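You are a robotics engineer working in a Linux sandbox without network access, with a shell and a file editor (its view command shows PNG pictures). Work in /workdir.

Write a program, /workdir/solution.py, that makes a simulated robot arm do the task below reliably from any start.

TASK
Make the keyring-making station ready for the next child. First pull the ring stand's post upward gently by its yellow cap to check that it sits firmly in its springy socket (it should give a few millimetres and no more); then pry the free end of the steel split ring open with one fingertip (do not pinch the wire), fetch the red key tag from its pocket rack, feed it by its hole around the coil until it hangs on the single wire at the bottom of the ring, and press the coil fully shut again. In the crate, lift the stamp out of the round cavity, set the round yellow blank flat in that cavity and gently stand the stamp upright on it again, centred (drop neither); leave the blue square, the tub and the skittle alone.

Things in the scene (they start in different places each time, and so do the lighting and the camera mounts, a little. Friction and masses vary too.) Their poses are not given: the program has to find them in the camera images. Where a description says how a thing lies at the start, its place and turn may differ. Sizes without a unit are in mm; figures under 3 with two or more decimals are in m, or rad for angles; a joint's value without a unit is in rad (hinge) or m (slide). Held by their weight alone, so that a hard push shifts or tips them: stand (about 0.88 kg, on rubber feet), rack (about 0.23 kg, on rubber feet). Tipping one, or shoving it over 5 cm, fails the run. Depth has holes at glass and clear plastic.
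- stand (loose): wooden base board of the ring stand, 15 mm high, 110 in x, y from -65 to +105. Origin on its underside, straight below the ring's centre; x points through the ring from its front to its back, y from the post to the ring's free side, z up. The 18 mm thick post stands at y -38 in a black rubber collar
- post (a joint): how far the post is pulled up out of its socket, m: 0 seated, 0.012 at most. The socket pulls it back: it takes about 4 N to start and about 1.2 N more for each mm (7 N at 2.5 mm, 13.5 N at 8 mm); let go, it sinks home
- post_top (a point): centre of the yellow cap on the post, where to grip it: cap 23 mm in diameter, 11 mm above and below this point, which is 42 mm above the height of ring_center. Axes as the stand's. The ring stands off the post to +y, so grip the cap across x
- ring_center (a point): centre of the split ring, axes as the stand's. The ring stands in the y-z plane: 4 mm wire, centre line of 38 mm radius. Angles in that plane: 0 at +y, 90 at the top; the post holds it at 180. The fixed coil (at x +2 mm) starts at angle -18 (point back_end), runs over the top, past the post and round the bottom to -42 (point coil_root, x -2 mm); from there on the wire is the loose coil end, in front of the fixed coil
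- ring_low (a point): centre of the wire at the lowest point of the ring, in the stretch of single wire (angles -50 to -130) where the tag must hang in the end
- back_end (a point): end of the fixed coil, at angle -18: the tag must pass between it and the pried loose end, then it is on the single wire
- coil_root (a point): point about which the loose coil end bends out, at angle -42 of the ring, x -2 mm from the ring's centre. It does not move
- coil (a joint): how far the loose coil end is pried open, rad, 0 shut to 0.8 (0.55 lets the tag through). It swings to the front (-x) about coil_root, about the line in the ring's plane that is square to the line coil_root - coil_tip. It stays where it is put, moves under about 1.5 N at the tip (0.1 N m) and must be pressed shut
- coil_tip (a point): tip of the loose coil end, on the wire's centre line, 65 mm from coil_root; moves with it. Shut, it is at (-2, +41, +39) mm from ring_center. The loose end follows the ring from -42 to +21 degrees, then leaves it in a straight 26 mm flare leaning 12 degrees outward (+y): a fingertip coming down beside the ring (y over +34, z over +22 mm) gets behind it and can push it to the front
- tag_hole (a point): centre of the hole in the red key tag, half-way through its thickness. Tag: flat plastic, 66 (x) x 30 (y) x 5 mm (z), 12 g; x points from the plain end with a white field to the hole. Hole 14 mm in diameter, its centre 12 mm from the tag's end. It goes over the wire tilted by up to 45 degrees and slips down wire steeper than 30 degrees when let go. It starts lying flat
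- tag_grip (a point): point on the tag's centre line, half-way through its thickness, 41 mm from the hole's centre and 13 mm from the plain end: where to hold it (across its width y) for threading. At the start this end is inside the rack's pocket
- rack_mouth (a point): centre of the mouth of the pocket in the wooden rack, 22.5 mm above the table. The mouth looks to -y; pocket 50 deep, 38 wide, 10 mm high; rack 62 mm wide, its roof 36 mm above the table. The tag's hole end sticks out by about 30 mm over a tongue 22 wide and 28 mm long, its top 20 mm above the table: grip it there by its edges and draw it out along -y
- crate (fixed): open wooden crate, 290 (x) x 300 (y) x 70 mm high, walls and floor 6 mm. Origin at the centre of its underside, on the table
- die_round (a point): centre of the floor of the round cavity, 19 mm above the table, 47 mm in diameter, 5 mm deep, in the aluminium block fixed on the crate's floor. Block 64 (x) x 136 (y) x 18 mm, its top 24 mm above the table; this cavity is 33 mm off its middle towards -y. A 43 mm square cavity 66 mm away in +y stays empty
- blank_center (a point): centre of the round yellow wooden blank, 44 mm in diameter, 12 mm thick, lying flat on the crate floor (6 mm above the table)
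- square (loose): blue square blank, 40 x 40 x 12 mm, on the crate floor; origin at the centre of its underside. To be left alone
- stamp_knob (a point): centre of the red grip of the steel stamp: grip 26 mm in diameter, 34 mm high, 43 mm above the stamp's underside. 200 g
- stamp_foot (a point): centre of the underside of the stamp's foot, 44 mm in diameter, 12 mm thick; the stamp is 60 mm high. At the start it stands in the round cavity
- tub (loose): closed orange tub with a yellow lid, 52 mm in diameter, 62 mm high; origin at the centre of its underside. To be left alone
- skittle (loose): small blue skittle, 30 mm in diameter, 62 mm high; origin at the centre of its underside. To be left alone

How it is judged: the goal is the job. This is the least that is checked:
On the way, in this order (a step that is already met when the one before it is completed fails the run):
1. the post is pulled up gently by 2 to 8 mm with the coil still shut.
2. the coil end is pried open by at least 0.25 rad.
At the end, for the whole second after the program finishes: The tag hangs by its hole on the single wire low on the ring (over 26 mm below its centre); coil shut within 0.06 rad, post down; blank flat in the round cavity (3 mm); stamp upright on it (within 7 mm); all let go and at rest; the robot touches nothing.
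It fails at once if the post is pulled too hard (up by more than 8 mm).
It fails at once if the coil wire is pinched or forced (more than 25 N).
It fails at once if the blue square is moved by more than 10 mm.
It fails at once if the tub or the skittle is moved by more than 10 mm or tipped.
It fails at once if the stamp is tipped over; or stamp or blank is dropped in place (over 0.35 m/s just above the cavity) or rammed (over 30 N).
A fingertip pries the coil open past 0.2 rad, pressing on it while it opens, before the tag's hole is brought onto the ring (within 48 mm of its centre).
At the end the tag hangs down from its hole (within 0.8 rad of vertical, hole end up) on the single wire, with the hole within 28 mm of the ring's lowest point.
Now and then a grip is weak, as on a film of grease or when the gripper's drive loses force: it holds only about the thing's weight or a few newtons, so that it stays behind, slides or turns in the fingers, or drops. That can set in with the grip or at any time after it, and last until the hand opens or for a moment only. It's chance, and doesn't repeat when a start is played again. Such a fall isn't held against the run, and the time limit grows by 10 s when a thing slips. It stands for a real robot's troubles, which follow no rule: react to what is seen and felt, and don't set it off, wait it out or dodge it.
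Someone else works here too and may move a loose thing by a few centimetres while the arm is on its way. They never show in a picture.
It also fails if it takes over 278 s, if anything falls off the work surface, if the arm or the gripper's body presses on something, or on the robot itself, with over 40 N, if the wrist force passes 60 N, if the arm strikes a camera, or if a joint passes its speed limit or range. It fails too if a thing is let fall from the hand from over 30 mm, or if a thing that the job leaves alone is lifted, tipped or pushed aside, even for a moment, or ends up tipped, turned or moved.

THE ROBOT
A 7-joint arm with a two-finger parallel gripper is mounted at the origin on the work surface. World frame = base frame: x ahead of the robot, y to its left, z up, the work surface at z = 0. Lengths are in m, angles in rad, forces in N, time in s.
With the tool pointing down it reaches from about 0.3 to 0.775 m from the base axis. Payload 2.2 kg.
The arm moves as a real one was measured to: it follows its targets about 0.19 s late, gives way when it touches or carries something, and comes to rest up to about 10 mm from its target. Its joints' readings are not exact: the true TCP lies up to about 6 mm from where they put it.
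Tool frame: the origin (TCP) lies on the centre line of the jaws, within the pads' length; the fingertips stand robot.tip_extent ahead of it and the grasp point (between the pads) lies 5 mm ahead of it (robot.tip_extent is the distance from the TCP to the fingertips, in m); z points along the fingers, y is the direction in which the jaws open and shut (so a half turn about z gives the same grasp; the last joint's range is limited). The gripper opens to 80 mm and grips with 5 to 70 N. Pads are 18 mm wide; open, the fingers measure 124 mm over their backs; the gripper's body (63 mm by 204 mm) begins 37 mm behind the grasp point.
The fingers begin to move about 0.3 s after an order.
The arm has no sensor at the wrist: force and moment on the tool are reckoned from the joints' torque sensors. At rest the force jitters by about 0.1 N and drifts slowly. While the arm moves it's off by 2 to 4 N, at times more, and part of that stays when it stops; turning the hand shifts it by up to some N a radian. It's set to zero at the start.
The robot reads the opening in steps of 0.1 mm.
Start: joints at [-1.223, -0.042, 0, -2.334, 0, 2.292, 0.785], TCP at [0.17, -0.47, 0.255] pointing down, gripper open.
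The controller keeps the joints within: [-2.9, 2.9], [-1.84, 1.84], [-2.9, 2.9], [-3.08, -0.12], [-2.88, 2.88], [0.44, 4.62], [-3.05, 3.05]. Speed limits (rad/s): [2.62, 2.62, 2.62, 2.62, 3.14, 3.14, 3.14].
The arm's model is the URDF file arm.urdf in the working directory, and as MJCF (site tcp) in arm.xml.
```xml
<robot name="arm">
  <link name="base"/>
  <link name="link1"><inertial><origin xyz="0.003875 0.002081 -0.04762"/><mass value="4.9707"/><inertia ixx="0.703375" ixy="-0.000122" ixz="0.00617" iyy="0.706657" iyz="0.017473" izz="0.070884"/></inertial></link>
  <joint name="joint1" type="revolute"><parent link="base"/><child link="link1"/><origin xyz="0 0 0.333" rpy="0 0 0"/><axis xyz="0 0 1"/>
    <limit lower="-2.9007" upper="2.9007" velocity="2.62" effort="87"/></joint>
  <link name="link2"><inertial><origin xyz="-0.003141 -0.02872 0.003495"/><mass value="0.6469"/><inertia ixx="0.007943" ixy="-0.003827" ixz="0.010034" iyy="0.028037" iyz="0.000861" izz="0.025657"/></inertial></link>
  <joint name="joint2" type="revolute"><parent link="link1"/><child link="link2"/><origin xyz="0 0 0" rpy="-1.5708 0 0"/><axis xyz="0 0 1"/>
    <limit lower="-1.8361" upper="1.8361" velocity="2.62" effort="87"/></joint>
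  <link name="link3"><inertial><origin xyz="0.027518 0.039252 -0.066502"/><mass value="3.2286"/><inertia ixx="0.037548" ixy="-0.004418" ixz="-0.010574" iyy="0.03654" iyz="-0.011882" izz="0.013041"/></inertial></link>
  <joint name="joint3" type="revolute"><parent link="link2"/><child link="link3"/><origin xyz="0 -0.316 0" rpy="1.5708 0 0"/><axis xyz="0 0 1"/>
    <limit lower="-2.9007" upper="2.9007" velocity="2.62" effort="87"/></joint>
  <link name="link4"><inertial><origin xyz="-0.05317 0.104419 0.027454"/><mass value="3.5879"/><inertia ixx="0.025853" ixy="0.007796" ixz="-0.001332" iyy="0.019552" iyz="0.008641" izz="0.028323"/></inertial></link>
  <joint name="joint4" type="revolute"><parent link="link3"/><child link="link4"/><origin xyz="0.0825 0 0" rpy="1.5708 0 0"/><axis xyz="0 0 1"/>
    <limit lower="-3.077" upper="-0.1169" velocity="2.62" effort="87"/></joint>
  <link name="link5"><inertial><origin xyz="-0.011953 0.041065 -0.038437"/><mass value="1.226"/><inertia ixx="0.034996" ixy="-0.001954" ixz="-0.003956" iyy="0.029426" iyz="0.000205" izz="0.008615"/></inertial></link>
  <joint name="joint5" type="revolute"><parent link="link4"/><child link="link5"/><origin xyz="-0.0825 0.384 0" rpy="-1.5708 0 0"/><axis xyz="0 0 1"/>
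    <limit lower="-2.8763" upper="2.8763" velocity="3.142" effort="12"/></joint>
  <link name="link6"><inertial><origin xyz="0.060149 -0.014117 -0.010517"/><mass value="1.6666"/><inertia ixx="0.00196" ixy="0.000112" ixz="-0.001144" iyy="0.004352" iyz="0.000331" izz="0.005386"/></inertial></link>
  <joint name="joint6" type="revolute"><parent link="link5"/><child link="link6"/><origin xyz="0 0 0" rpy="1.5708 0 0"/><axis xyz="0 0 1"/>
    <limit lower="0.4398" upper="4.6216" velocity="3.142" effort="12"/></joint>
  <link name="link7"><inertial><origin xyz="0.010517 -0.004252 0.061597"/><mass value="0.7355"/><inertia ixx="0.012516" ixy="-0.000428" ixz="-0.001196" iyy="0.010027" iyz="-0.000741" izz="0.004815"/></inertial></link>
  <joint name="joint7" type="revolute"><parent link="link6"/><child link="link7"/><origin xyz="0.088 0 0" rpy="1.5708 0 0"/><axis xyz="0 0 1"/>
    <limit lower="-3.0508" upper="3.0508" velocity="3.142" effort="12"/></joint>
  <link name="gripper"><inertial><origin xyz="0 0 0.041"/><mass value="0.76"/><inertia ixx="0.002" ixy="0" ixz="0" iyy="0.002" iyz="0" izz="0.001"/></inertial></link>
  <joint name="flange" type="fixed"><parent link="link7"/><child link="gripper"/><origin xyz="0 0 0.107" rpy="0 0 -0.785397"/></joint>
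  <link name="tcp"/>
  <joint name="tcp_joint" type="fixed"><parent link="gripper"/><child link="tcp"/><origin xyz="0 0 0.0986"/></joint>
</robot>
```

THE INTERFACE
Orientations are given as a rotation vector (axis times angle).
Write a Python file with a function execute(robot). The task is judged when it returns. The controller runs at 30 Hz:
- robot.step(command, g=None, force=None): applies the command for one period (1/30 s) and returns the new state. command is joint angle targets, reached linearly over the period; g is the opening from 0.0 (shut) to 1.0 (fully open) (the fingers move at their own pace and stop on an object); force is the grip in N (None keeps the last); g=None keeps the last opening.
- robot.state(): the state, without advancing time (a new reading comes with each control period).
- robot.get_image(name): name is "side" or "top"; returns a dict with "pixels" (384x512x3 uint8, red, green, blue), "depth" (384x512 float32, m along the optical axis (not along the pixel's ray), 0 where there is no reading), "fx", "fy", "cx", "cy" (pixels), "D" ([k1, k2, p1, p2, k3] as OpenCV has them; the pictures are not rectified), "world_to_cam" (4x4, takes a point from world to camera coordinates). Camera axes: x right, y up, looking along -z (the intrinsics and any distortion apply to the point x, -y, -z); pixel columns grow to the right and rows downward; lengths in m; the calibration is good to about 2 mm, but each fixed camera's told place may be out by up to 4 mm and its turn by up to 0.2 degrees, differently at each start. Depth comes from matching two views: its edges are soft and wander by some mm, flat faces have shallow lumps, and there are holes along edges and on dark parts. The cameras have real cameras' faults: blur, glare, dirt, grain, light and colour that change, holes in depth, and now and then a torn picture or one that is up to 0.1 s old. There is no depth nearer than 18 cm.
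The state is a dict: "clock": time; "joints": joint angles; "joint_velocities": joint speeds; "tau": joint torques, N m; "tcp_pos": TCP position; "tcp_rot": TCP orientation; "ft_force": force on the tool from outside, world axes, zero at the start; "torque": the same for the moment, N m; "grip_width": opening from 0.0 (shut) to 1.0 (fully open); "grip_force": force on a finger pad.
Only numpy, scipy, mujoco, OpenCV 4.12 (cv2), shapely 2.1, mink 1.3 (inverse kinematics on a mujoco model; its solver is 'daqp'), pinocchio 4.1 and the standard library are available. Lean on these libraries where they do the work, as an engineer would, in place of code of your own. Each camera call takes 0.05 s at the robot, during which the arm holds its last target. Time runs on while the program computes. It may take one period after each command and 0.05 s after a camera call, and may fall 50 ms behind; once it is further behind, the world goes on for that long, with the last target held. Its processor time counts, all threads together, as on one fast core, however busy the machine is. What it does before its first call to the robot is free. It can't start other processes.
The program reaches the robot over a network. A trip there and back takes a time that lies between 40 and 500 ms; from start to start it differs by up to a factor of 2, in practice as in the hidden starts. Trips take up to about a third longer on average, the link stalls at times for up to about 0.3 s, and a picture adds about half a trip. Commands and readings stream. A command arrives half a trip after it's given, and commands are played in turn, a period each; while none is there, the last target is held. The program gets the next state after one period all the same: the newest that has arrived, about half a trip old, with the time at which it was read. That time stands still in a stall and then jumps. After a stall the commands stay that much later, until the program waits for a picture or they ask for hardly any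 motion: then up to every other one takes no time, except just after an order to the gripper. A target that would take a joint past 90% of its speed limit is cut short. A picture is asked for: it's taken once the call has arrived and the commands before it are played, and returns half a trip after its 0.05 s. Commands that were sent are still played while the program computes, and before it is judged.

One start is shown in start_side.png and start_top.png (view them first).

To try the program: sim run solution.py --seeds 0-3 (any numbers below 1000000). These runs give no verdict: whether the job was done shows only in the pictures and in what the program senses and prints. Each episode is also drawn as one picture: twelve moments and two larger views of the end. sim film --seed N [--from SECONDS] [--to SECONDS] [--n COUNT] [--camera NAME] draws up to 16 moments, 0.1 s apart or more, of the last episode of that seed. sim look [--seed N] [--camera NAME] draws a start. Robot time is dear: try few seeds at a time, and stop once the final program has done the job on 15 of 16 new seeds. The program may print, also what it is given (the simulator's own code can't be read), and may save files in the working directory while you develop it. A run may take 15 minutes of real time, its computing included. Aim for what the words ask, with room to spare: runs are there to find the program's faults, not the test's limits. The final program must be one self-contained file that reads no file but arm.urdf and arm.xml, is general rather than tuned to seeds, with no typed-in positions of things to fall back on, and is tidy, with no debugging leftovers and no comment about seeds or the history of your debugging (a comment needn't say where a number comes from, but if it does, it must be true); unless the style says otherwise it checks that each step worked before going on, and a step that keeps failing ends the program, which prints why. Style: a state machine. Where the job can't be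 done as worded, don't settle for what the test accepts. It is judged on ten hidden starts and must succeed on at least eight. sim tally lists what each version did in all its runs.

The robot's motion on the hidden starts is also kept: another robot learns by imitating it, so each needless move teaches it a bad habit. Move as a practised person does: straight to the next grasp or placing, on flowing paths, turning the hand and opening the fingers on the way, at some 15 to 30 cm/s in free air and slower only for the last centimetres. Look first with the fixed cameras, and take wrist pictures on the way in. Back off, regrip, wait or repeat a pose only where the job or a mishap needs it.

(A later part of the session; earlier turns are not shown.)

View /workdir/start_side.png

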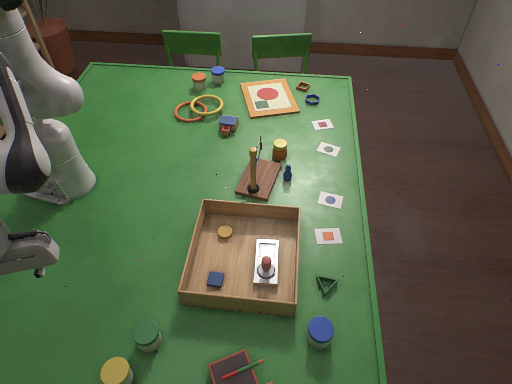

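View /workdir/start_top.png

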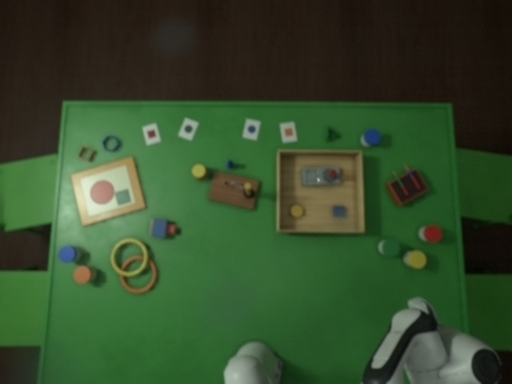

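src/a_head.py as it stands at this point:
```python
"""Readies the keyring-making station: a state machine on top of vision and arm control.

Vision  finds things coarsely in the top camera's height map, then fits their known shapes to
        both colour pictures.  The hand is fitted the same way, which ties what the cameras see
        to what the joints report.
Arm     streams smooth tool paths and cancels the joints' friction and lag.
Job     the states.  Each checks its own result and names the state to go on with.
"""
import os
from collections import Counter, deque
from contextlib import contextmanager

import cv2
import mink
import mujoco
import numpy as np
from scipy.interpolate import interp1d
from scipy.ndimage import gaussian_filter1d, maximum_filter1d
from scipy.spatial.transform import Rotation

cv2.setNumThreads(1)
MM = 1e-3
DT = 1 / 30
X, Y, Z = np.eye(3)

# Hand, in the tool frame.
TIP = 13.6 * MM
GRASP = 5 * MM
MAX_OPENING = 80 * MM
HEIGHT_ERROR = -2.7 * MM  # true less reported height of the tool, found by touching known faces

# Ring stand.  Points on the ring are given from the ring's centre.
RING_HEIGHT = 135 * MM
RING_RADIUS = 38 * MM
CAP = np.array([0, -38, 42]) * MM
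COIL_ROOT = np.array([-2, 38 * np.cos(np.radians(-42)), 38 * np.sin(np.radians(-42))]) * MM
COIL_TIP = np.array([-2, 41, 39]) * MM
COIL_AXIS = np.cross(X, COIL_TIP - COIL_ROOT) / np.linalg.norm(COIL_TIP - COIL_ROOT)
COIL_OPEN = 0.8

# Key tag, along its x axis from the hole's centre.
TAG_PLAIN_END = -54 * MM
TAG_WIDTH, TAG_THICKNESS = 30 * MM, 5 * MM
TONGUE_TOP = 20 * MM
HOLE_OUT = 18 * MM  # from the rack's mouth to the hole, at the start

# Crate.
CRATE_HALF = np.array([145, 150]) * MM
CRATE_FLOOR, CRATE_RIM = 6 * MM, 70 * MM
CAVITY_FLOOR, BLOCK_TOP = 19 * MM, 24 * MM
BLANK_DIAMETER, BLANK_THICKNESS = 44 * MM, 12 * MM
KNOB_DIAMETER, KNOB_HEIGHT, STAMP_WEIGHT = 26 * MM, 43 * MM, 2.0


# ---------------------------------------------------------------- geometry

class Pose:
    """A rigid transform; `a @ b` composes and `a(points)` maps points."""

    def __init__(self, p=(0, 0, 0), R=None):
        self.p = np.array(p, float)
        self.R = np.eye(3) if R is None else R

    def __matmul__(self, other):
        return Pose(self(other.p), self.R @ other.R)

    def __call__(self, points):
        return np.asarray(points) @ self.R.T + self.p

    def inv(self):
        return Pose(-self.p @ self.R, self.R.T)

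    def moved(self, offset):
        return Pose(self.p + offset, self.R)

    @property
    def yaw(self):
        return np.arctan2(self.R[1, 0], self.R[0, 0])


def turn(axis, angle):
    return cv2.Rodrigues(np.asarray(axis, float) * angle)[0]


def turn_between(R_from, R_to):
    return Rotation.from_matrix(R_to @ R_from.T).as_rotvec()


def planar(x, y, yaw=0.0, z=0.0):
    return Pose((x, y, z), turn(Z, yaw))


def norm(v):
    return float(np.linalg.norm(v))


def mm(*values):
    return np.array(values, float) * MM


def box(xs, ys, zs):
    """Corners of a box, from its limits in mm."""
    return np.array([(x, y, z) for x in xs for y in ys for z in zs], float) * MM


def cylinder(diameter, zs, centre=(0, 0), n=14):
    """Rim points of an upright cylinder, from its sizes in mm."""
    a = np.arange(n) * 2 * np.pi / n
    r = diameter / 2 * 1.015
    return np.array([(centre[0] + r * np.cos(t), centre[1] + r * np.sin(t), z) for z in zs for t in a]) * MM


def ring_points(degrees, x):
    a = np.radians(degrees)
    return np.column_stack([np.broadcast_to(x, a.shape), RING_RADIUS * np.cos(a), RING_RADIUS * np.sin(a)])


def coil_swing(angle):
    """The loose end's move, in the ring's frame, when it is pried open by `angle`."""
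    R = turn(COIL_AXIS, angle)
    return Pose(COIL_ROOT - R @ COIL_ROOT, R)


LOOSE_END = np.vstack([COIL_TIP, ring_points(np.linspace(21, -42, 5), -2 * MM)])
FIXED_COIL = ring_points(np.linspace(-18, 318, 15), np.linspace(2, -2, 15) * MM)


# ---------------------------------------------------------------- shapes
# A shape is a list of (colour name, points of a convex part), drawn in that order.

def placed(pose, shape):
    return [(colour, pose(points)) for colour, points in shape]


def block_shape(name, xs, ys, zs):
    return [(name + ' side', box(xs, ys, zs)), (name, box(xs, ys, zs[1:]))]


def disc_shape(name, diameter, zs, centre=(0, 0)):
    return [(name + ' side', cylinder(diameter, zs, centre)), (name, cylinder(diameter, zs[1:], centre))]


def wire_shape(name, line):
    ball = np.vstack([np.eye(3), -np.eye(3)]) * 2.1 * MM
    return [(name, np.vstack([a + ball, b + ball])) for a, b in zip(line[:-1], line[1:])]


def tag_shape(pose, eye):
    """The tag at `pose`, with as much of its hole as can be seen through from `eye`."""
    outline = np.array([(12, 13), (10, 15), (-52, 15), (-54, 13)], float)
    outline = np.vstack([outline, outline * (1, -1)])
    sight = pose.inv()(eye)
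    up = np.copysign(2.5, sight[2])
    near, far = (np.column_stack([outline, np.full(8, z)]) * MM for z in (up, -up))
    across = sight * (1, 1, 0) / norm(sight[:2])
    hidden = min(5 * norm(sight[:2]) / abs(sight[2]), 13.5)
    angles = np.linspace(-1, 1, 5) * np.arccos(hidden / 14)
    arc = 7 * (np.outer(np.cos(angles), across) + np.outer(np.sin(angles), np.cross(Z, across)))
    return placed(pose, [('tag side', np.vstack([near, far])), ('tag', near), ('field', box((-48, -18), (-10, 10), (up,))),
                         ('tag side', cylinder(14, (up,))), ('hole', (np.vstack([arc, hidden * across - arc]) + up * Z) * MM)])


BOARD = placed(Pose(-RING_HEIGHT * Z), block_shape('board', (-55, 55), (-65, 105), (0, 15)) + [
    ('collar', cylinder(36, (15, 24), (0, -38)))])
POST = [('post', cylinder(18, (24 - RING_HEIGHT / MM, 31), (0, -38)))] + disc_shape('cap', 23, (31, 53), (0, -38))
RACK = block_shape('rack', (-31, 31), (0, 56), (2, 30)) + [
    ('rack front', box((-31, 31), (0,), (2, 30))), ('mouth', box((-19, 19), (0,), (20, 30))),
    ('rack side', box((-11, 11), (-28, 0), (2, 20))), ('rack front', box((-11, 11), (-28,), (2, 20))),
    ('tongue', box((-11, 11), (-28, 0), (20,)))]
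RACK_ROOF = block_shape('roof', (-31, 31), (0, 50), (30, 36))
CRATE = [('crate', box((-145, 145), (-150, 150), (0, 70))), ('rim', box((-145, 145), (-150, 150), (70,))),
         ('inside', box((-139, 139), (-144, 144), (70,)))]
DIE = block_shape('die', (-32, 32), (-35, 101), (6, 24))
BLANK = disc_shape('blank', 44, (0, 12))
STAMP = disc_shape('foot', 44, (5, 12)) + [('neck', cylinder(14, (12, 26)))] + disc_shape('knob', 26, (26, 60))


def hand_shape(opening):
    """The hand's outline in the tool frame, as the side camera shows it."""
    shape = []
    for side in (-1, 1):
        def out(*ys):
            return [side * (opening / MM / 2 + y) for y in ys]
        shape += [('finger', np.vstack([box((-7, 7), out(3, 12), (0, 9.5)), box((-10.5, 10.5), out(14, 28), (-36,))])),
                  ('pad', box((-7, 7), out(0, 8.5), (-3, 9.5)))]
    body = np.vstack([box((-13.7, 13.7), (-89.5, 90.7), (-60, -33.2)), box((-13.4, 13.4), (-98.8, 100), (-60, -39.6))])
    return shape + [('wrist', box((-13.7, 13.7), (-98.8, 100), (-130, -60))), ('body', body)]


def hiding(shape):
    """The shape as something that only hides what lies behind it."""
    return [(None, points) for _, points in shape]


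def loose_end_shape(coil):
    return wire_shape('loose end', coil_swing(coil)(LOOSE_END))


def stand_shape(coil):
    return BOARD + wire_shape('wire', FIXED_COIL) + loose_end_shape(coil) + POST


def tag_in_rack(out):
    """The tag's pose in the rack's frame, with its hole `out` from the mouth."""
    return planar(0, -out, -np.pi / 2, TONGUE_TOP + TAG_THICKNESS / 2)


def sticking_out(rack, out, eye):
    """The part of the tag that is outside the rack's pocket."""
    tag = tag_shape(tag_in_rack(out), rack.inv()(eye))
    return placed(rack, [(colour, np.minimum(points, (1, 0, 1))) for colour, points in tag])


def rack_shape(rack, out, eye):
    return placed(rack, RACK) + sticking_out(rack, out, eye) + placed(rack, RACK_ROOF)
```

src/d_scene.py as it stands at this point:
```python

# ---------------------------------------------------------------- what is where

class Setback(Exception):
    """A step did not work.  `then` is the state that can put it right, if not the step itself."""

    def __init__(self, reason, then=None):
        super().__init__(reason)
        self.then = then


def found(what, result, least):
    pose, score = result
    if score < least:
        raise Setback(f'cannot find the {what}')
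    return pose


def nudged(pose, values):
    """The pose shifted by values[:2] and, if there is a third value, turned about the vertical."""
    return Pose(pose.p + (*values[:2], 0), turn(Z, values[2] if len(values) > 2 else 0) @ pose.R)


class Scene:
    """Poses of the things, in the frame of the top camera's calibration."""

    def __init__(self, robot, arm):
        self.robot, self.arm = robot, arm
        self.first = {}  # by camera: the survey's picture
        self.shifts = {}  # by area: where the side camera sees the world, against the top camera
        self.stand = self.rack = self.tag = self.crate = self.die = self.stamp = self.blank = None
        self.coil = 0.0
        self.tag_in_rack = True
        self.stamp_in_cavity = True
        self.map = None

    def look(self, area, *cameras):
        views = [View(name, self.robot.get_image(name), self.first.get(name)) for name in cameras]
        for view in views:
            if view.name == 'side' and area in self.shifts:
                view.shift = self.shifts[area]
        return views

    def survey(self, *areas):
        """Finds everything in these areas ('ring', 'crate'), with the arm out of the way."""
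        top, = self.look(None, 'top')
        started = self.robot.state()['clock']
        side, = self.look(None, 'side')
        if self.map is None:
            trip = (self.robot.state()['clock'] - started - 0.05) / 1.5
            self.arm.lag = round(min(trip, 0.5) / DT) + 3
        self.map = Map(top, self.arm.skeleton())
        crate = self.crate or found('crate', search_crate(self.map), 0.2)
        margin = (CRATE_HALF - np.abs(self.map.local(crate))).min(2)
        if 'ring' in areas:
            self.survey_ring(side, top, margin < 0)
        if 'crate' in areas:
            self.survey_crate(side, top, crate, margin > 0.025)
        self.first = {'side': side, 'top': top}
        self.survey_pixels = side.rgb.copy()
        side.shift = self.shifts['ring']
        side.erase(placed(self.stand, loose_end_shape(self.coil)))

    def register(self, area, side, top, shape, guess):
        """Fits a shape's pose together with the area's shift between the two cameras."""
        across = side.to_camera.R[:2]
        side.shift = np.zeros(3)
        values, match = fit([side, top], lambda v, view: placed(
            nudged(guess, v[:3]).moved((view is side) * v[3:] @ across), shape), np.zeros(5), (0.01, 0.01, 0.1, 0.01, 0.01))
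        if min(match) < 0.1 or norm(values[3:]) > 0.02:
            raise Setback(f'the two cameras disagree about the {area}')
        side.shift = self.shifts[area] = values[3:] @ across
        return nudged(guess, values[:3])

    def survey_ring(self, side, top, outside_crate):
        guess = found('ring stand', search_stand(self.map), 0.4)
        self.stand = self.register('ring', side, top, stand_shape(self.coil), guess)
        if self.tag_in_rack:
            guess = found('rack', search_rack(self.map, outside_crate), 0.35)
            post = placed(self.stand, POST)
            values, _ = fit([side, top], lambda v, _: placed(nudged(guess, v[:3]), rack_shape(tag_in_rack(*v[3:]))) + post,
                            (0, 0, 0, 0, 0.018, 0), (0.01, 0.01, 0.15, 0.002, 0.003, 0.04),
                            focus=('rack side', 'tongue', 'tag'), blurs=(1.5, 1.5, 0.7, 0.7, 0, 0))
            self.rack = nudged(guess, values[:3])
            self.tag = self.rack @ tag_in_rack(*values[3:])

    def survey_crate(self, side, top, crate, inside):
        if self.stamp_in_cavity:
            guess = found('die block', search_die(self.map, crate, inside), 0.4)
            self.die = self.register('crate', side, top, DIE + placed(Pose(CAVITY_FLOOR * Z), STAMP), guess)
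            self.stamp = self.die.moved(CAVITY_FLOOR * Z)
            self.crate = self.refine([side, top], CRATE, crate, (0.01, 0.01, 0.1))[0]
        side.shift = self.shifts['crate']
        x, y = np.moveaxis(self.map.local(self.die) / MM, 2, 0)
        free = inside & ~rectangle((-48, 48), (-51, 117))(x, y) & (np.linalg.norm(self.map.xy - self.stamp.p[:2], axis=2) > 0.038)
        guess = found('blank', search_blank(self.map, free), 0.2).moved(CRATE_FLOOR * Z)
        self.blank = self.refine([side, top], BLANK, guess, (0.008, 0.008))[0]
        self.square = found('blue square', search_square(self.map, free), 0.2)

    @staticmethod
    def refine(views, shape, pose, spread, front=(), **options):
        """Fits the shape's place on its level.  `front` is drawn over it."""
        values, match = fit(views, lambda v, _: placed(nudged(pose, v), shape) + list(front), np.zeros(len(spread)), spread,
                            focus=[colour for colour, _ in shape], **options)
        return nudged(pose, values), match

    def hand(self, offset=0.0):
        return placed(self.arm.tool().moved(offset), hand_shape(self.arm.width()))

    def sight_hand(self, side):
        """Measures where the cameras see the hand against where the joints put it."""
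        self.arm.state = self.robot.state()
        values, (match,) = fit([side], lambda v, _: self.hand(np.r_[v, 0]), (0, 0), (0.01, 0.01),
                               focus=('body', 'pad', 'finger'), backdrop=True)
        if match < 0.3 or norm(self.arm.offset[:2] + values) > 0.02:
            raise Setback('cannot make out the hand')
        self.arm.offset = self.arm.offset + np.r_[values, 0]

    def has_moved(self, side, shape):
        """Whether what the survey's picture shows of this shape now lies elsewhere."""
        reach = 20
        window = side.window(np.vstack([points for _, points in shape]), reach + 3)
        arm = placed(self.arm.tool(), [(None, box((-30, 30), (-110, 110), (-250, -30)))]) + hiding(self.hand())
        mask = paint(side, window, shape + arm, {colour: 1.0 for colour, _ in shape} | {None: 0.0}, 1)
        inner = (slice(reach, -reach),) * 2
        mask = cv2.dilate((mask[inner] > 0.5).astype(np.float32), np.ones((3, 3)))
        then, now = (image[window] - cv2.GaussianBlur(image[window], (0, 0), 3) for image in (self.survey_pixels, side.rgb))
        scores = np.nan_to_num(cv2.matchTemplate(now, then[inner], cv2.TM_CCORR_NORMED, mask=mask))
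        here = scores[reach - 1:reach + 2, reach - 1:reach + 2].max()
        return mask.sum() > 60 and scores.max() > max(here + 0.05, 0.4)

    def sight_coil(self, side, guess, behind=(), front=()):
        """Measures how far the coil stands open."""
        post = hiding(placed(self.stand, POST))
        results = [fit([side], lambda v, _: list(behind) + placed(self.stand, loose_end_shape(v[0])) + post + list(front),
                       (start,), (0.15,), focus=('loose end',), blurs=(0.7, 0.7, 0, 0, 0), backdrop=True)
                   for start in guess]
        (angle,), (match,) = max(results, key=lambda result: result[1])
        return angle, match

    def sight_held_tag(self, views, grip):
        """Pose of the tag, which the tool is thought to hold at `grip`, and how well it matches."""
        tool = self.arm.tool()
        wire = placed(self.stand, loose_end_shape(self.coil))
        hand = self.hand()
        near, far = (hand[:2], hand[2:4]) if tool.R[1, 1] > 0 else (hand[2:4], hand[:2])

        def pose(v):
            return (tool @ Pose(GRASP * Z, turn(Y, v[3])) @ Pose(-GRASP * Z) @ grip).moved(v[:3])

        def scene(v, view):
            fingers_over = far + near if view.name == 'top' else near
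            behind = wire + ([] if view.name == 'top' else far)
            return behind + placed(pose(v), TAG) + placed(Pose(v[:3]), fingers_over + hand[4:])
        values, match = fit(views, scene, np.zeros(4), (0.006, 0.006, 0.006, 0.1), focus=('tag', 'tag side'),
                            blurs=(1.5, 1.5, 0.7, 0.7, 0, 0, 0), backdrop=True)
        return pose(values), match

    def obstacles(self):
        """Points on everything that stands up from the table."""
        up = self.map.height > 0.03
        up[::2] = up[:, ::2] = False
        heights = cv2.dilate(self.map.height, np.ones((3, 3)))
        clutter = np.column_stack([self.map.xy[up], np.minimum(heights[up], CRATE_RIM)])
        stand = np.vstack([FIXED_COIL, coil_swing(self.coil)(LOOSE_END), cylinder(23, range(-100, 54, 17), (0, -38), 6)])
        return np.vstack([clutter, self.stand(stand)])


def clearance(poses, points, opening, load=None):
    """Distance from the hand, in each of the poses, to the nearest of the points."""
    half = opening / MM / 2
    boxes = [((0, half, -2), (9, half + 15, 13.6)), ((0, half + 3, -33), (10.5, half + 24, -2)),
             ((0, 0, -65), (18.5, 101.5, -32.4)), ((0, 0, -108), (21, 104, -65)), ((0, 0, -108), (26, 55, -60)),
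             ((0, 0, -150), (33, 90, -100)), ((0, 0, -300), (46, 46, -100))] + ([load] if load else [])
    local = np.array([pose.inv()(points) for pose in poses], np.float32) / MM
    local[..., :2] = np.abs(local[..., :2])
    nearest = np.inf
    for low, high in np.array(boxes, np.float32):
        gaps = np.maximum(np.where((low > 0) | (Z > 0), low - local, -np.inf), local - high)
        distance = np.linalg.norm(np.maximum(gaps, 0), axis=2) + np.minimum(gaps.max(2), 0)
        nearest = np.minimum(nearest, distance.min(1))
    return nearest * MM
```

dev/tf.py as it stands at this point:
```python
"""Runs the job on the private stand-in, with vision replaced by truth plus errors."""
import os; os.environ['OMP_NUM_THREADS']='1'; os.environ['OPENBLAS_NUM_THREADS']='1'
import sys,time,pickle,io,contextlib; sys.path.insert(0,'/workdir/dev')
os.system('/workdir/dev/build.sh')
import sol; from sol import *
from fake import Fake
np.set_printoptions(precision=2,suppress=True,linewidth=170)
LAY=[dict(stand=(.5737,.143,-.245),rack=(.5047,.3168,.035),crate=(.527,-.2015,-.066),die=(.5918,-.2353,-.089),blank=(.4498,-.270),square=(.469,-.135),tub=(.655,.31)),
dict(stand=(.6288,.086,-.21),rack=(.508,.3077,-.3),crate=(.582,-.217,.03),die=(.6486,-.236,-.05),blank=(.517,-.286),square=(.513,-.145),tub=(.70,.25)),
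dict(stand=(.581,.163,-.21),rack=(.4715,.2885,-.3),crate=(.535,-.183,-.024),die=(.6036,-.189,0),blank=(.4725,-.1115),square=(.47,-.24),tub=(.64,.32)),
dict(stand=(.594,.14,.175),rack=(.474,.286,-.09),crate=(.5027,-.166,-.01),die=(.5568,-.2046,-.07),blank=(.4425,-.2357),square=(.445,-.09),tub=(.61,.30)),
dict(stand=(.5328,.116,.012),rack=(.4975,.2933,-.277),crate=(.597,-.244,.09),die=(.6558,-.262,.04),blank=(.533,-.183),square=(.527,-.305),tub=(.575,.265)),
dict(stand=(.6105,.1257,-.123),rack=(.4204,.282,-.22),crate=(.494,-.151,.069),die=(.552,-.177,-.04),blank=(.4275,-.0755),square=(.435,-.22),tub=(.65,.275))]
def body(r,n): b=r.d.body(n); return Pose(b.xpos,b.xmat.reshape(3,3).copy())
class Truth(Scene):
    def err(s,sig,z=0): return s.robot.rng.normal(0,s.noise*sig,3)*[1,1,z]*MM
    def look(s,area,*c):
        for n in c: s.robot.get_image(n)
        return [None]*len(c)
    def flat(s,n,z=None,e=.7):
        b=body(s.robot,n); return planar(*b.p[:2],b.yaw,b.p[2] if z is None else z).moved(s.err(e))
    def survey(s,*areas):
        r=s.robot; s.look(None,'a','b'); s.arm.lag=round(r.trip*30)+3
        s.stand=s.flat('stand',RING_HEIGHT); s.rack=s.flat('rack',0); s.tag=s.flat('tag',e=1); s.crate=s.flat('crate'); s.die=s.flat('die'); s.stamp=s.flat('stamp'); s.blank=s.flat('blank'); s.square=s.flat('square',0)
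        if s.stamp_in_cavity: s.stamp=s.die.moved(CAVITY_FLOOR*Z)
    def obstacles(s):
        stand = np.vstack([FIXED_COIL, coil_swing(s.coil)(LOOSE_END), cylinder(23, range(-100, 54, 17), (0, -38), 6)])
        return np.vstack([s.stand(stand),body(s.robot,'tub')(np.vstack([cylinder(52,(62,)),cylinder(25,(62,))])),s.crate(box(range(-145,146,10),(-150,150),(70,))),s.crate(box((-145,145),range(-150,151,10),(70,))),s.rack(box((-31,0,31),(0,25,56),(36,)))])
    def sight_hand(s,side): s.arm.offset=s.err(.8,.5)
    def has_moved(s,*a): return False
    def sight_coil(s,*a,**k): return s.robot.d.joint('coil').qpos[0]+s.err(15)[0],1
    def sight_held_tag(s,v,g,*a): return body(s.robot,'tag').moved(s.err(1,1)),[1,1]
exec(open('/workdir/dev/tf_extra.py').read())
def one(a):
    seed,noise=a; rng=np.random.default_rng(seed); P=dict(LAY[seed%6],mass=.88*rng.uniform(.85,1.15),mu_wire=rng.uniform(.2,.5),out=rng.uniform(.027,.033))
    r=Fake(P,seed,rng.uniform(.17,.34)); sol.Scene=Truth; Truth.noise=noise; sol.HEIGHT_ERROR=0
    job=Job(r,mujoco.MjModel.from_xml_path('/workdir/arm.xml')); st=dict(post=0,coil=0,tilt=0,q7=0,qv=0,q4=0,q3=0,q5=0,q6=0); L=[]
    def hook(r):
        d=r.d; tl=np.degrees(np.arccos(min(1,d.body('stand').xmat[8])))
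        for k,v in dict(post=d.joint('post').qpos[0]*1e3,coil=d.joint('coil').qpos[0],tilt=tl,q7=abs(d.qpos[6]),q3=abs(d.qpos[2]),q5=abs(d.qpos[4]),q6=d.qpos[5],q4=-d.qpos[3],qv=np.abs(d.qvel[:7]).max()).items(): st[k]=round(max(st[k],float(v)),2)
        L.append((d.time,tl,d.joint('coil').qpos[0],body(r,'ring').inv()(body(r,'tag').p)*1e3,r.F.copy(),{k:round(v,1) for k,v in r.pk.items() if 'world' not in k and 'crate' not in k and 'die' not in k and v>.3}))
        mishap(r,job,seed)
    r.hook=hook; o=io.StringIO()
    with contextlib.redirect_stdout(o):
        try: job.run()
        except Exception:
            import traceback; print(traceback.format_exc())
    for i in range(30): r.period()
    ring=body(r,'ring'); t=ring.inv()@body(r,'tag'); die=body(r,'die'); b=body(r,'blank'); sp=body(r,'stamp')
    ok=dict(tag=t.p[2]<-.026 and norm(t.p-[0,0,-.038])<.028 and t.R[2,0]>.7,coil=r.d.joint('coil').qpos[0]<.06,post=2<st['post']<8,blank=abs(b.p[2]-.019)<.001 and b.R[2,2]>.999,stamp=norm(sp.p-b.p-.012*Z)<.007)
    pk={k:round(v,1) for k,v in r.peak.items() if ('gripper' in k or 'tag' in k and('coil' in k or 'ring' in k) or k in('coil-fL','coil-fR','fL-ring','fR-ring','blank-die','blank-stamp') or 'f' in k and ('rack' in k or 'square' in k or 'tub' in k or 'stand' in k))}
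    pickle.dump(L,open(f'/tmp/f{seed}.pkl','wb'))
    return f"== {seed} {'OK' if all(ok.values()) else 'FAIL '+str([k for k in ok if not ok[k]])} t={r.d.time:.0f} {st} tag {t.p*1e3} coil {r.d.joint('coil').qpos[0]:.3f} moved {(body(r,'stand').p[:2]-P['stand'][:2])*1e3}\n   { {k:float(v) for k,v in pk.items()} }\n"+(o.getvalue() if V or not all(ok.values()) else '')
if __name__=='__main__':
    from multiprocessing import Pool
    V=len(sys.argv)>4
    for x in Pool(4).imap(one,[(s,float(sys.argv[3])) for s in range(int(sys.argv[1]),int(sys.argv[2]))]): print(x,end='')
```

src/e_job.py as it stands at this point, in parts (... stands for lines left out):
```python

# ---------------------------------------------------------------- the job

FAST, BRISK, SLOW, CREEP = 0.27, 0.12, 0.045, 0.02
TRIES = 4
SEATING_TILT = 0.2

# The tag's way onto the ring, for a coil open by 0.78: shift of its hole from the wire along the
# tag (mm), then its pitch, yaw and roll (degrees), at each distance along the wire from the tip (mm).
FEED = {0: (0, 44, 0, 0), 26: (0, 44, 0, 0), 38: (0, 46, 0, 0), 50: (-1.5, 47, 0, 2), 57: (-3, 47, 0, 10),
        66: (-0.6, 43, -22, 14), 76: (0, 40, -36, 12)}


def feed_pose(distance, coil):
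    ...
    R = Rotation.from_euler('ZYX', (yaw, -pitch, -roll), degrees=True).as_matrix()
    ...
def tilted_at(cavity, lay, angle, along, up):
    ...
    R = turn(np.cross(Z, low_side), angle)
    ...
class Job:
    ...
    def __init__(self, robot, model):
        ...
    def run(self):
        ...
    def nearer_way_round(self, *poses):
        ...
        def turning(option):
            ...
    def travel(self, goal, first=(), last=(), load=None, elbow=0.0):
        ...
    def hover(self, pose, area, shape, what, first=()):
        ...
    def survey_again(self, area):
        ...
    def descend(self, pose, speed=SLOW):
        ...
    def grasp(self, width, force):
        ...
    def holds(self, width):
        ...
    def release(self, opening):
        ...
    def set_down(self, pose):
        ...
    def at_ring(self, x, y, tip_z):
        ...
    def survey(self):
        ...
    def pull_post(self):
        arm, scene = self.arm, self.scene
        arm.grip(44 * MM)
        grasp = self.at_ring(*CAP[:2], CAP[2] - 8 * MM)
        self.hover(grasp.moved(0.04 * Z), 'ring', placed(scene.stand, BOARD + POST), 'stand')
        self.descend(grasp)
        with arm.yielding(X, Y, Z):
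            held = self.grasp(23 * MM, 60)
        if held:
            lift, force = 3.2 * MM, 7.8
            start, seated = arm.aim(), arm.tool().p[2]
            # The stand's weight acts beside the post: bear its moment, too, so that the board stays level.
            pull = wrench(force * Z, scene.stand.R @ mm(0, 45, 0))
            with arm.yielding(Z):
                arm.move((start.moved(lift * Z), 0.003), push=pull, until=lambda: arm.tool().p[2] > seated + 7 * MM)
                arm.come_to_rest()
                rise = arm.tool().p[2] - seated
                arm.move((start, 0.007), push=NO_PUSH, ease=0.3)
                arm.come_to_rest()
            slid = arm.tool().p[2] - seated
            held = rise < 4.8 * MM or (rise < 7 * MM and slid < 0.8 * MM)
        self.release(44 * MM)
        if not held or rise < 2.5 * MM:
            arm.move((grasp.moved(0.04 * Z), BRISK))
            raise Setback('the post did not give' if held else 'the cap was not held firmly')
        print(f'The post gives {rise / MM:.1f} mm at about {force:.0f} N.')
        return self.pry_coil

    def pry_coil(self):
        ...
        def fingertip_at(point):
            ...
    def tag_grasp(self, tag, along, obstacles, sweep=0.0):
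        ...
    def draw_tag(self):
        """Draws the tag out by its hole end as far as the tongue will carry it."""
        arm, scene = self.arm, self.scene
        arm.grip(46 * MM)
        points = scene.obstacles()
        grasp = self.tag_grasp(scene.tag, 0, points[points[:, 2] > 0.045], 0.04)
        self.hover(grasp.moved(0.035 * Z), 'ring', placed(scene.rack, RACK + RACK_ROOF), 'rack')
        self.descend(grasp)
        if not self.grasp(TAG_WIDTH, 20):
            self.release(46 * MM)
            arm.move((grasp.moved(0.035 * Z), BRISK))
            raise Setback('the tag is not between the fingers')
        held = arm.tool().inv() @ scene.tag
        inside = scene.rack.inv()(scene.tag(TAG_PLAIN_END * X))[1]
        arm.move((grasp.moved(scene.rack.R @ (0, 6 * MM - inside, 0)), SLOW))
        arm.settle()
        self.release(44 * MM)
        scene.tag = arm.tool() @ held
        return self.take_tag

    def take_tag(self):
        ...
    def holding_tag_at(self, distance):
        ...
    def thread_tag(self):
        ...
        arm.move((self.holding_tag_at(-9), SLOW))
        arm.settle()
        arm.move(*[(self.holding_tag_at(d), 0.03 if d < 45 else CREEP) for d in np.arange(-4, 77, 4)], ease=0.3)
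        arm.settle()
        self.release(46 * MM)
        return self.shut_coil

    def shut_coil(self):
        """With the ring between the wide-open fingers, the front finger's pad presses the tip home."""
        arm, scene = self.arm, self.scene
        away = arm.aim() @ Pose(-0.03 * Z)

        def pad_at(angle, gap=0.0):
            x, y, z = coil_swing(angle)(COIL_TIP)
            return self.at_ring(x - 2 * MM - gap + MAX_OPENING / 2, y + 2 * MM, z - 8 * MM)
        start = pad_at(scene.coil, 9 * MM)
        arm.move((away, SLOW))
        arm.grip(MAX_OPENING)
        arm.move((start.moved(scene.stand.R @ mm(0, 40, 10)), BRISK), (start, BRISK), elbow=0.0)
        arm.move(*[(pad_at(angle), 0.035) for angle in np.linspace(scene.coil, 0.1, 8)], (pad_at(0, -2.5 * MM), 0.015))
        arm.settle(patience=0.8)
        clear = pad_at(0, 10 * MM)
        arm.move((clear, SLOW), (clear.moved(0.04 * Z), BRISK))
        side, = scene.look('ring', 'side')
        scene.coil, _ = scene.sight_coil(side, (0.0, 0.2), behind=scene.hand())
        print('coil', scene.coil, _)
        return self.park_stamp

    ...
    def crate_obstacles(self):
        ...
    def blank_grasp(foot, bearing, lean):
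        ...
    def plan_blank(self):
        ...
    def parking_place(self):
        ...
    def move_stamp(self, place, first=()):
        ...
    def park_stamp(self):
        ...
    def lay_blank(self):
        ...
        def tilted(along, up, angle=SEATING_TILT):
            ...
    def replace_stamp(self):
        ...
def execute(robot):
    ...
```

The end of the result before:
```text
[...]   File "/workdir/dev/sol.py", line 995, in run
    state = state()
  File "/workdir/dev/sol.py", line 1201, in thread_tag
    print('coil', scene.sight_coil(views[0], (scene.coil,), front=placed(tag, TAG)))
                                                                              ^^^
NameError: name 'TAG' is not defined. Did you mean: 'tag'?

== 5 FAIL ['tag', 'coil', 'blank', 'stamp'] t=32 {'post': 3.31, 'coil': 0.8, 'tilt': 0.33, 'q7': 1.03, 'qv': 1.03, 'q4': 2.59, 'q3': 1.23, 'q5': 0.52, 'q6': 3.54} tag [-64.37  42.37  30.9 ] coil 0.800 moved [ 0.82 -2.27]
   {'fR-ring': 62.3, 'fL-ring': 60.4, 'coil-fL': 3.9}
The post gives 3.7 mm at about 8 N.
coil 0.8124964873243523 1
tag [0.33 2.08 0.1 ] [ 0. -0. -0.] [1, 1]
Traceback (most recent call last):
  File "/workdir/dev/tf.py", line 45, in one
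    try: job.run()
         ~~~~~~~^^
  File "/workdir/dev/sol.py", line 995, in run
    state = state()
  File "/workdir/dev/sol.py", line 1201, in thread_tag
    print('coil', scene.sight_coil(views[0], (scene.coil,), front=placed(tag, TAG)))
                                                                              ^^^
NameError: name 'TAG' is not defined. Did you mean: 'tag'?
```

```bash
cd /workdir; export OMP_NUM_THREADS=1 OPENBLAS_NUM_THREADS=1; python - <<'E'
exec(open('dev/ed.py').read())
sub(A,"return shape + [('wrist', box((-13.7, 13.7), (-98.8, 100), (-130, -60))), ('body', body)]",
"return shape + [('wrist', box((-13.7, 13.7), (-98.8, 100), (-130, -60))), ('body', body),\n                    ('wrist', cylinder(84, (-220, -110)))]")
between(S,"            post = placed(self.stand, POST)\n            values","    def survey_crate",'''            post = placed(self.stand, POST)
            values, _ = fit([side, top], lambda v, view: rack_shape(nudged(guess, v), HOLE_OUT, view.eye) + post, np.zeros(3),
                            (0.01, 0.01, 0.15), focus=('rack side', 'rack front', 'roof'), blurs=(1.5, 1.5, 0.7, 0.7, 0, 0))
            self.rack = nudged(guess, values)
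            self.tag = self.rack @ tag_in_rack(HOLE_OUT)

''')
between(S,"    def sight_held_tag","    def obstacles",'''    def sight_drawn_tag(self, views, guess):
        """Measures how far the tag's hole stands out from the rack's mouth."""
        front = self.hand() + hiding(placed(self.stand, POST))
        (out,), match = fit(views, lambda v, view: sticking_out(self.rack, v[0], view.eye) + front, (guess,), (0.005,),
                            focus=('tag',), backdrop=True)
        return out, max(match)

    def sight_held_tag(self, views, grip):
        """Measures where the hand and its tag are against where the joints put them, and how the tag is held."""
        tool, hand = self.arm.tool(), self.hand()
        wire = placed(self.stand, loose_end_shape(self.coil))
        near, far = (hand[:2], hand[2:4]) if tool.R[1, 1] > 0 else (hand[2:4], hand[:2])

        def turned(angle):
            return Pose(GRASP * Z, turn(Y, angle)) @ Pose(-GRASP * Z) @ grip

        def scene(v, view):
            behind, front = ([], far + near) if view.name == 'top' else (far, near)
            shift = Pose(v[:3])
            return (wire + placed(shift, behind) + tag_shape(shift @ tool @ turned(v[3]), view.eye)
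                    + placed(shift, front + hand[4:]))
        values, match = fit(views, scene, np.zeros(4), (0.006, 0.006, 0.006, 0.1), focus=('tag', 'tag side', 'pad'),
                            blurs=(2.2, 2.2, 1.2, 1.2, 0.5, 0, 0, 0), backdrop=True)
        return values[:3], turned(values[3]), match

''')
between(J,"        inside = scene.rack.inv()","    def shut_coil",'''        arm.move((grasp.moved(scene.rack(tag_in_rack(DRAWN_OUT).p) - scene.tag.p), SLOW))
        arm.settle()
        self.release(44 * MM)
        return self.take_tag

    def take_tag(self):
        """Slides the fingers back to the tag's plain end and takes it there."""
        arm, scene = self.arm, self.scene
        out = scene.rack.inv()(arm.aim().p)[1] + 13.5 * MM
        arm.move((arm.aim().moved(scene.rack.R @ (0, -out, 0)), SLOW))
        arm.settle()
        arm.grip(TAG_WIDTH - 12 * MM, 40)
        arm.tick()
        views = scene.look('ring', 'side', 'top')
        if not self.grasp(TAG_WIDTH, 40):
            raise Setback('the tag is not between the fingers')
        out, match = scene.sight_drawn_tag(views, DRAWN_OUT)
        print('out', out, match)
        scene.tag = scene.rack @ tag_in_rack(out)
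        grip = arm.tool().inv() @ scene.tag
        self.tag_grip = Pose(grip.p * (1, 0, 1), tool_pose((0, 0, 0), np.pi).R)
        scene.tag_in_rack = False
        return self.thread_tag

    def holding_tag_at(self, distance):
        return self.scene.stand @ feed_pose(distance, self.scene.coil) @ self.tag_grip.inv()

    def thread_tag(self):
        arm, scene = self.arm, self.scene
        out = arm.aim().moved(scene.rack.R @ mm(0, -24, 0))
        self.travel(self.holding_tag_at(-18), [(out, 0.07), (out.moved(0.025 * Z), BRISK)], load=((0, 0, 6), (50, 15, 14)), posture=ELBOW_OUT)
        arm.settle(1.5 * MM)
        views = scene.look('ring', 'side', 'top')
        shift, self.tag_grip, match = scene.sight_held_tag(views, self.tag_grip)
        print('tag', shift / MM, self.tag_grip.p / MM, self.tag_grip.R[2, 0], match)
        arm.offset = arm.offset + shift
        arm.move((self.holding_tag_at(-9), SLOW))
        arm.settle()
        self.feed()
        arm.relax()
        self.release(46 * MM)
        return self.shut_coil

    def feed(self):
        arm = self.arm
        arm.move(*[(self.holding_tag_at(d), 0.03 if d < 45 else CREEP) for d in np.arange(-4, 77, 4)], ease=0.3)
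        arm.settle()

''')
sub(J,"        held = arm.tool().inv() @ scene.tag\n","")
sub(J,"SEATING_TILT = 0.2","SEATING_TILT = 0.2\nDRAWN_OUT = 46 * MM  # of the tag's hole from the rack's mouth: any further and the tag would tip off the tongue")
sub(J,"y + 2 * MM, z - 8 * MM","y, z - 8 * MM")
sub(J,"        arm.grip(MAX_OPENING)\n        arm.move((start.moved","        arm.grip(MAX_OPENING)\n        arm.offset = self.offset_at_ring\n        arm.move((start.moved")
sub(J,"        self.descend(grasp)\n        with arm.yielding(X, Y, Z):","        self.offset_at_ring = arm.offset\n        self.descend(grasp)\n        with arm.yielding(X, Y, Z):")
E
sed -i 's/def sight_held_tag.*/def sight_held_tag(s,v,g,*a): return body(s.robot,"tag").p+s.err(1,1)-s.arm.tool()(g.p),g,[1,1]\n    def sight_drawn_tag(s,v,g): return -s.rack.inv()(body(s.robot,"tag").p)[1]+s.err(2)[0],1/' dev/tf.py
sed -i "s/s.tag=s.flat('tag',e=1)/s.tag=s.rack@tag_in_rack(HOLE_OUT)/; s/out=rng.uniform(.027,.033)/out=rng.uniform(.026,.034)/" dev/tf.py
python dev/tf.py 0 6 1 v 2>&1 | cut -c1-330
```

```text
== 0 OK t=78 {'post': 3.54, 'coil': 0.79, 'tilt': 0.52, 'q7': 1.73, 'qv': 1.3, 'q4': 2.64, 'q3': 1.23, 'q5': 0.77, 'q6': 3.63} tag [ -0.62   1.17 -42.66] coil -0.000 moved [ 0.89 -1.87]
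   {'fR-ring': 62.7, 'fL-ring': 60.7, 'coil-fL': 2.0, 'ring-tag': 0.3, 'coil-fR': 4.8, 'blank-die': 11.4, 'blank-stamp': 11.3}
The post gives 4.2 mm at about 8 N.
coil 0.7922265476351956 1
out 0.04489545159192057 1
tag [-0.05  0.54 -2.72] [-31.67   0.    10.5 ] 0.0 [1, 1]
coil -0.016267632240530943 1
blank 0.0077198423 46.0 0.0077198423 0.012448479 95.0
park 0.021355073899030685 [ 0.08 -0.11  0.01]
stamp down 0.24572145557272967
blank 0.0077198423 46.0 0.0077198423 0.012448479 95.0
blank down [ 2.92 -1.45  0.94]
stamp down -0.25091147288289206
The station is ready.
== 1 OK t=87 {'post': 3.29, 'coil': 0.79, 'tilt': 0.72, 'q7': 1.95, 'qv': 1.27, 'q4': 2.54, 'q3': 1.2, 'q5': 0.67, 'q6': 3.57} tag [ -1.57  -2.98 -42.65] coil -0.000 moved [ 2.62 -1.35]
   {'fR-ring': 62.7, 'fL-ring': 61.1, 'coil-fL': 1.9, 'ring-tag': 0.6, 'coil-fR': 3.0, 'blank-die': 10.4, 'blank-stamp': 10.2}
The post gives 3.7 mm at about 8 N.
coil 0.7846778052402937 1
out 0.04173090792751486 1
tag [ 2.24 -0.09 -0.51] [-28.05   0.    10.47] 0.0 [1, 1]
coil 0.010385100346925172 1
blank 0.007714137 38.0 0.007714137 0.010744051 100.0
park 0.019331957823560446 [ 0.09 -0.1   0.01]
stamp down 0.20051410891383514
blank 0.007714137 38.0 0.007714137 0.010744051 100.0
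blank down [1.05 0.69 1.11]
stamp down -0.4052362139494725
The station is ready.
== 2 OK t=84 {'post': 2.72, 'coil': 0.78, 'tilt': 1.15, 'q7': 2.11, 'qv': 1.41, 'q4': 2.65, 'q3': 1.71, 'q5': 1.42, 'q6': 3.45} tag [ -0.76   1.32 -42.77] coil -0.000 moved [-1.74 -1.75]
   {'fR-ring': 62.3, 'fL-ring': 60.6, 'coil-fL': 2.0, 'ring-tag': 3.2, 'coil-fR': 3.5, 'blank-die': 9.4, 'blank-stamp': 9.3}
The post gives 4.3 mm at about 8 N.
coil 0.7738283791390956 1
out 0.0507016188152536 1
tag [-4.36 -0.14 -3.31] [-36.83  -0.    10.46] 0.0 [1, 1]
coil -0.004261518094332712 1
blank 0.007728433 38.0 0.007728433 0.011119835 -100.0
park 0.016255108639597893 [ 0.01 -0.07  0.01]
stamp down 0.2797005388444629
blank 0.007728433 38.0 0.007728433 0.011119835 -100.0
blank down [1.45 0.28 0.78]
stamp down -0.3466050206738236
The station is ready.
== 3 OK t=84 {'post': 2.41, 'coil': 0.74, 'tilt': 1.62, 'q7': 1.15, 'qv': 1.29, 'q4': 2.6, 'q3': 1.27, 'q5': 0.75, 'q6': 3.96} tag [ -4.06   1.63 -42.44] coil -0.000 moved [-1.51 -0.63]
   {'fR-ring': 62.3, 'fL-ring': 60.6, 'coil-fL': 2.1, 'ring-tag': 1.4, 'coil-fR': 3.7, 'blank-die': 9.9, 'blank-stamp': 9.7}
The post gives 5.7 mm at about 8 N.
coil 0.7326937380024298 1
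out 0.05000518607537756 1
tag [-0.54 -0.94  1.14] [-36.66   0.    10.51] 0.0 [1, 1]
coil 0.018586048714554652 1
blank 0.007030352 34.0 0.007030352 0.009158759 -29.999999999999996
park 0.016030813136619172 [-0.01  0.02  0.01]
stamp down 0.21679363380174704
blank 0.007030352 34.0 0.007030352 0.009158759 -29.999999999999996
blank down [-0.46 -0.34  0.13]
stamp down 0.07531001609055454
The station is ready.
== 4 OK t=84 {'post': 3.2, 'coil': 0.79, 'tilt': 0.09, 'q7': 2.14, 'qv': 1.53, 'q4': 2.82, 'q3': 1.61, 'q5': 1.53, 'q6': 3.85} tag [ -0.8    1.19 -42.74] coil -0.001 moved [-0.68 -0.97]
   {'fL-ring': 60.6, 'fR-ring': 60.7, 'coil-fL': 1.9, 'ring-tag': 0.8, 'coil-fR': 3.3, 'blank-die': 7.6, 'blank-stamp': 7.5}
The post gives 3.4 mm at about 8 N.
coil 0.7797744406902324 1
out 0.046375972595223844 1
tag [ 0.45 -2.13 -0.06] [-32.6   -0.    10.23] 0.0 [1, 1]
coil -0.007895677783209862 1
blank 0.0079071075 29.999999999999996 0.0079071075 0.010184739 -95.0
park 0.020750267431139946 [ 0.02 -0.1   0.01]
stamp down 0.11897687447975924
blank 0.0079071075 29.999999999999996 0.0079071075 0.010184739 -95.0
blank down [1.96 0.89 0.6 ]
stamp down -0.316067471593115
The station is ready.
== 5 OK t=83 {'post': 3.31, 'coil': 0.8, 'tilt': 0.33, 'q7': 1.31, 'qv': 1.24, 'q4': 2.59, 'q3': 1.23, 'q5': 0.52, 'q6': 3.62} tag [ -0.37  -1.59 -42.62] coil -0.001 moved [ 0.82 -2.27]
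   {'fR-ring': 62.3, 'fL-ring': 60.4, 'coil-fL': 3.9, 'coil-tag': 1.9, 'ring-tag': 0.3, 'coil-fR': 3.5, 'blank-die': 11.6, 'blank-stamp': 11.5}
The post gives 3.7 mm at about 8 N.
coil 0.8124964873243523 1
out 0.04648303890724128 1
tag [-1.25  1.53 -1.03] [-32.67  -0.    10.63] 0.0 [1, 1]
coil -0.008311575059905454 1
blank 0.008826627 42.0 0.008826627 0.012089436 50.0
park 0.01596244530797957 [ 0.03 -0.1   0.01]
stamp down 0.32884387767622564
blank 0.008826627 42.0 0.008826627 0.012089436 50.0
blank down [-0.55  0.59  0.33]
stamp down 0.15034495074467413
The station is ready.
```

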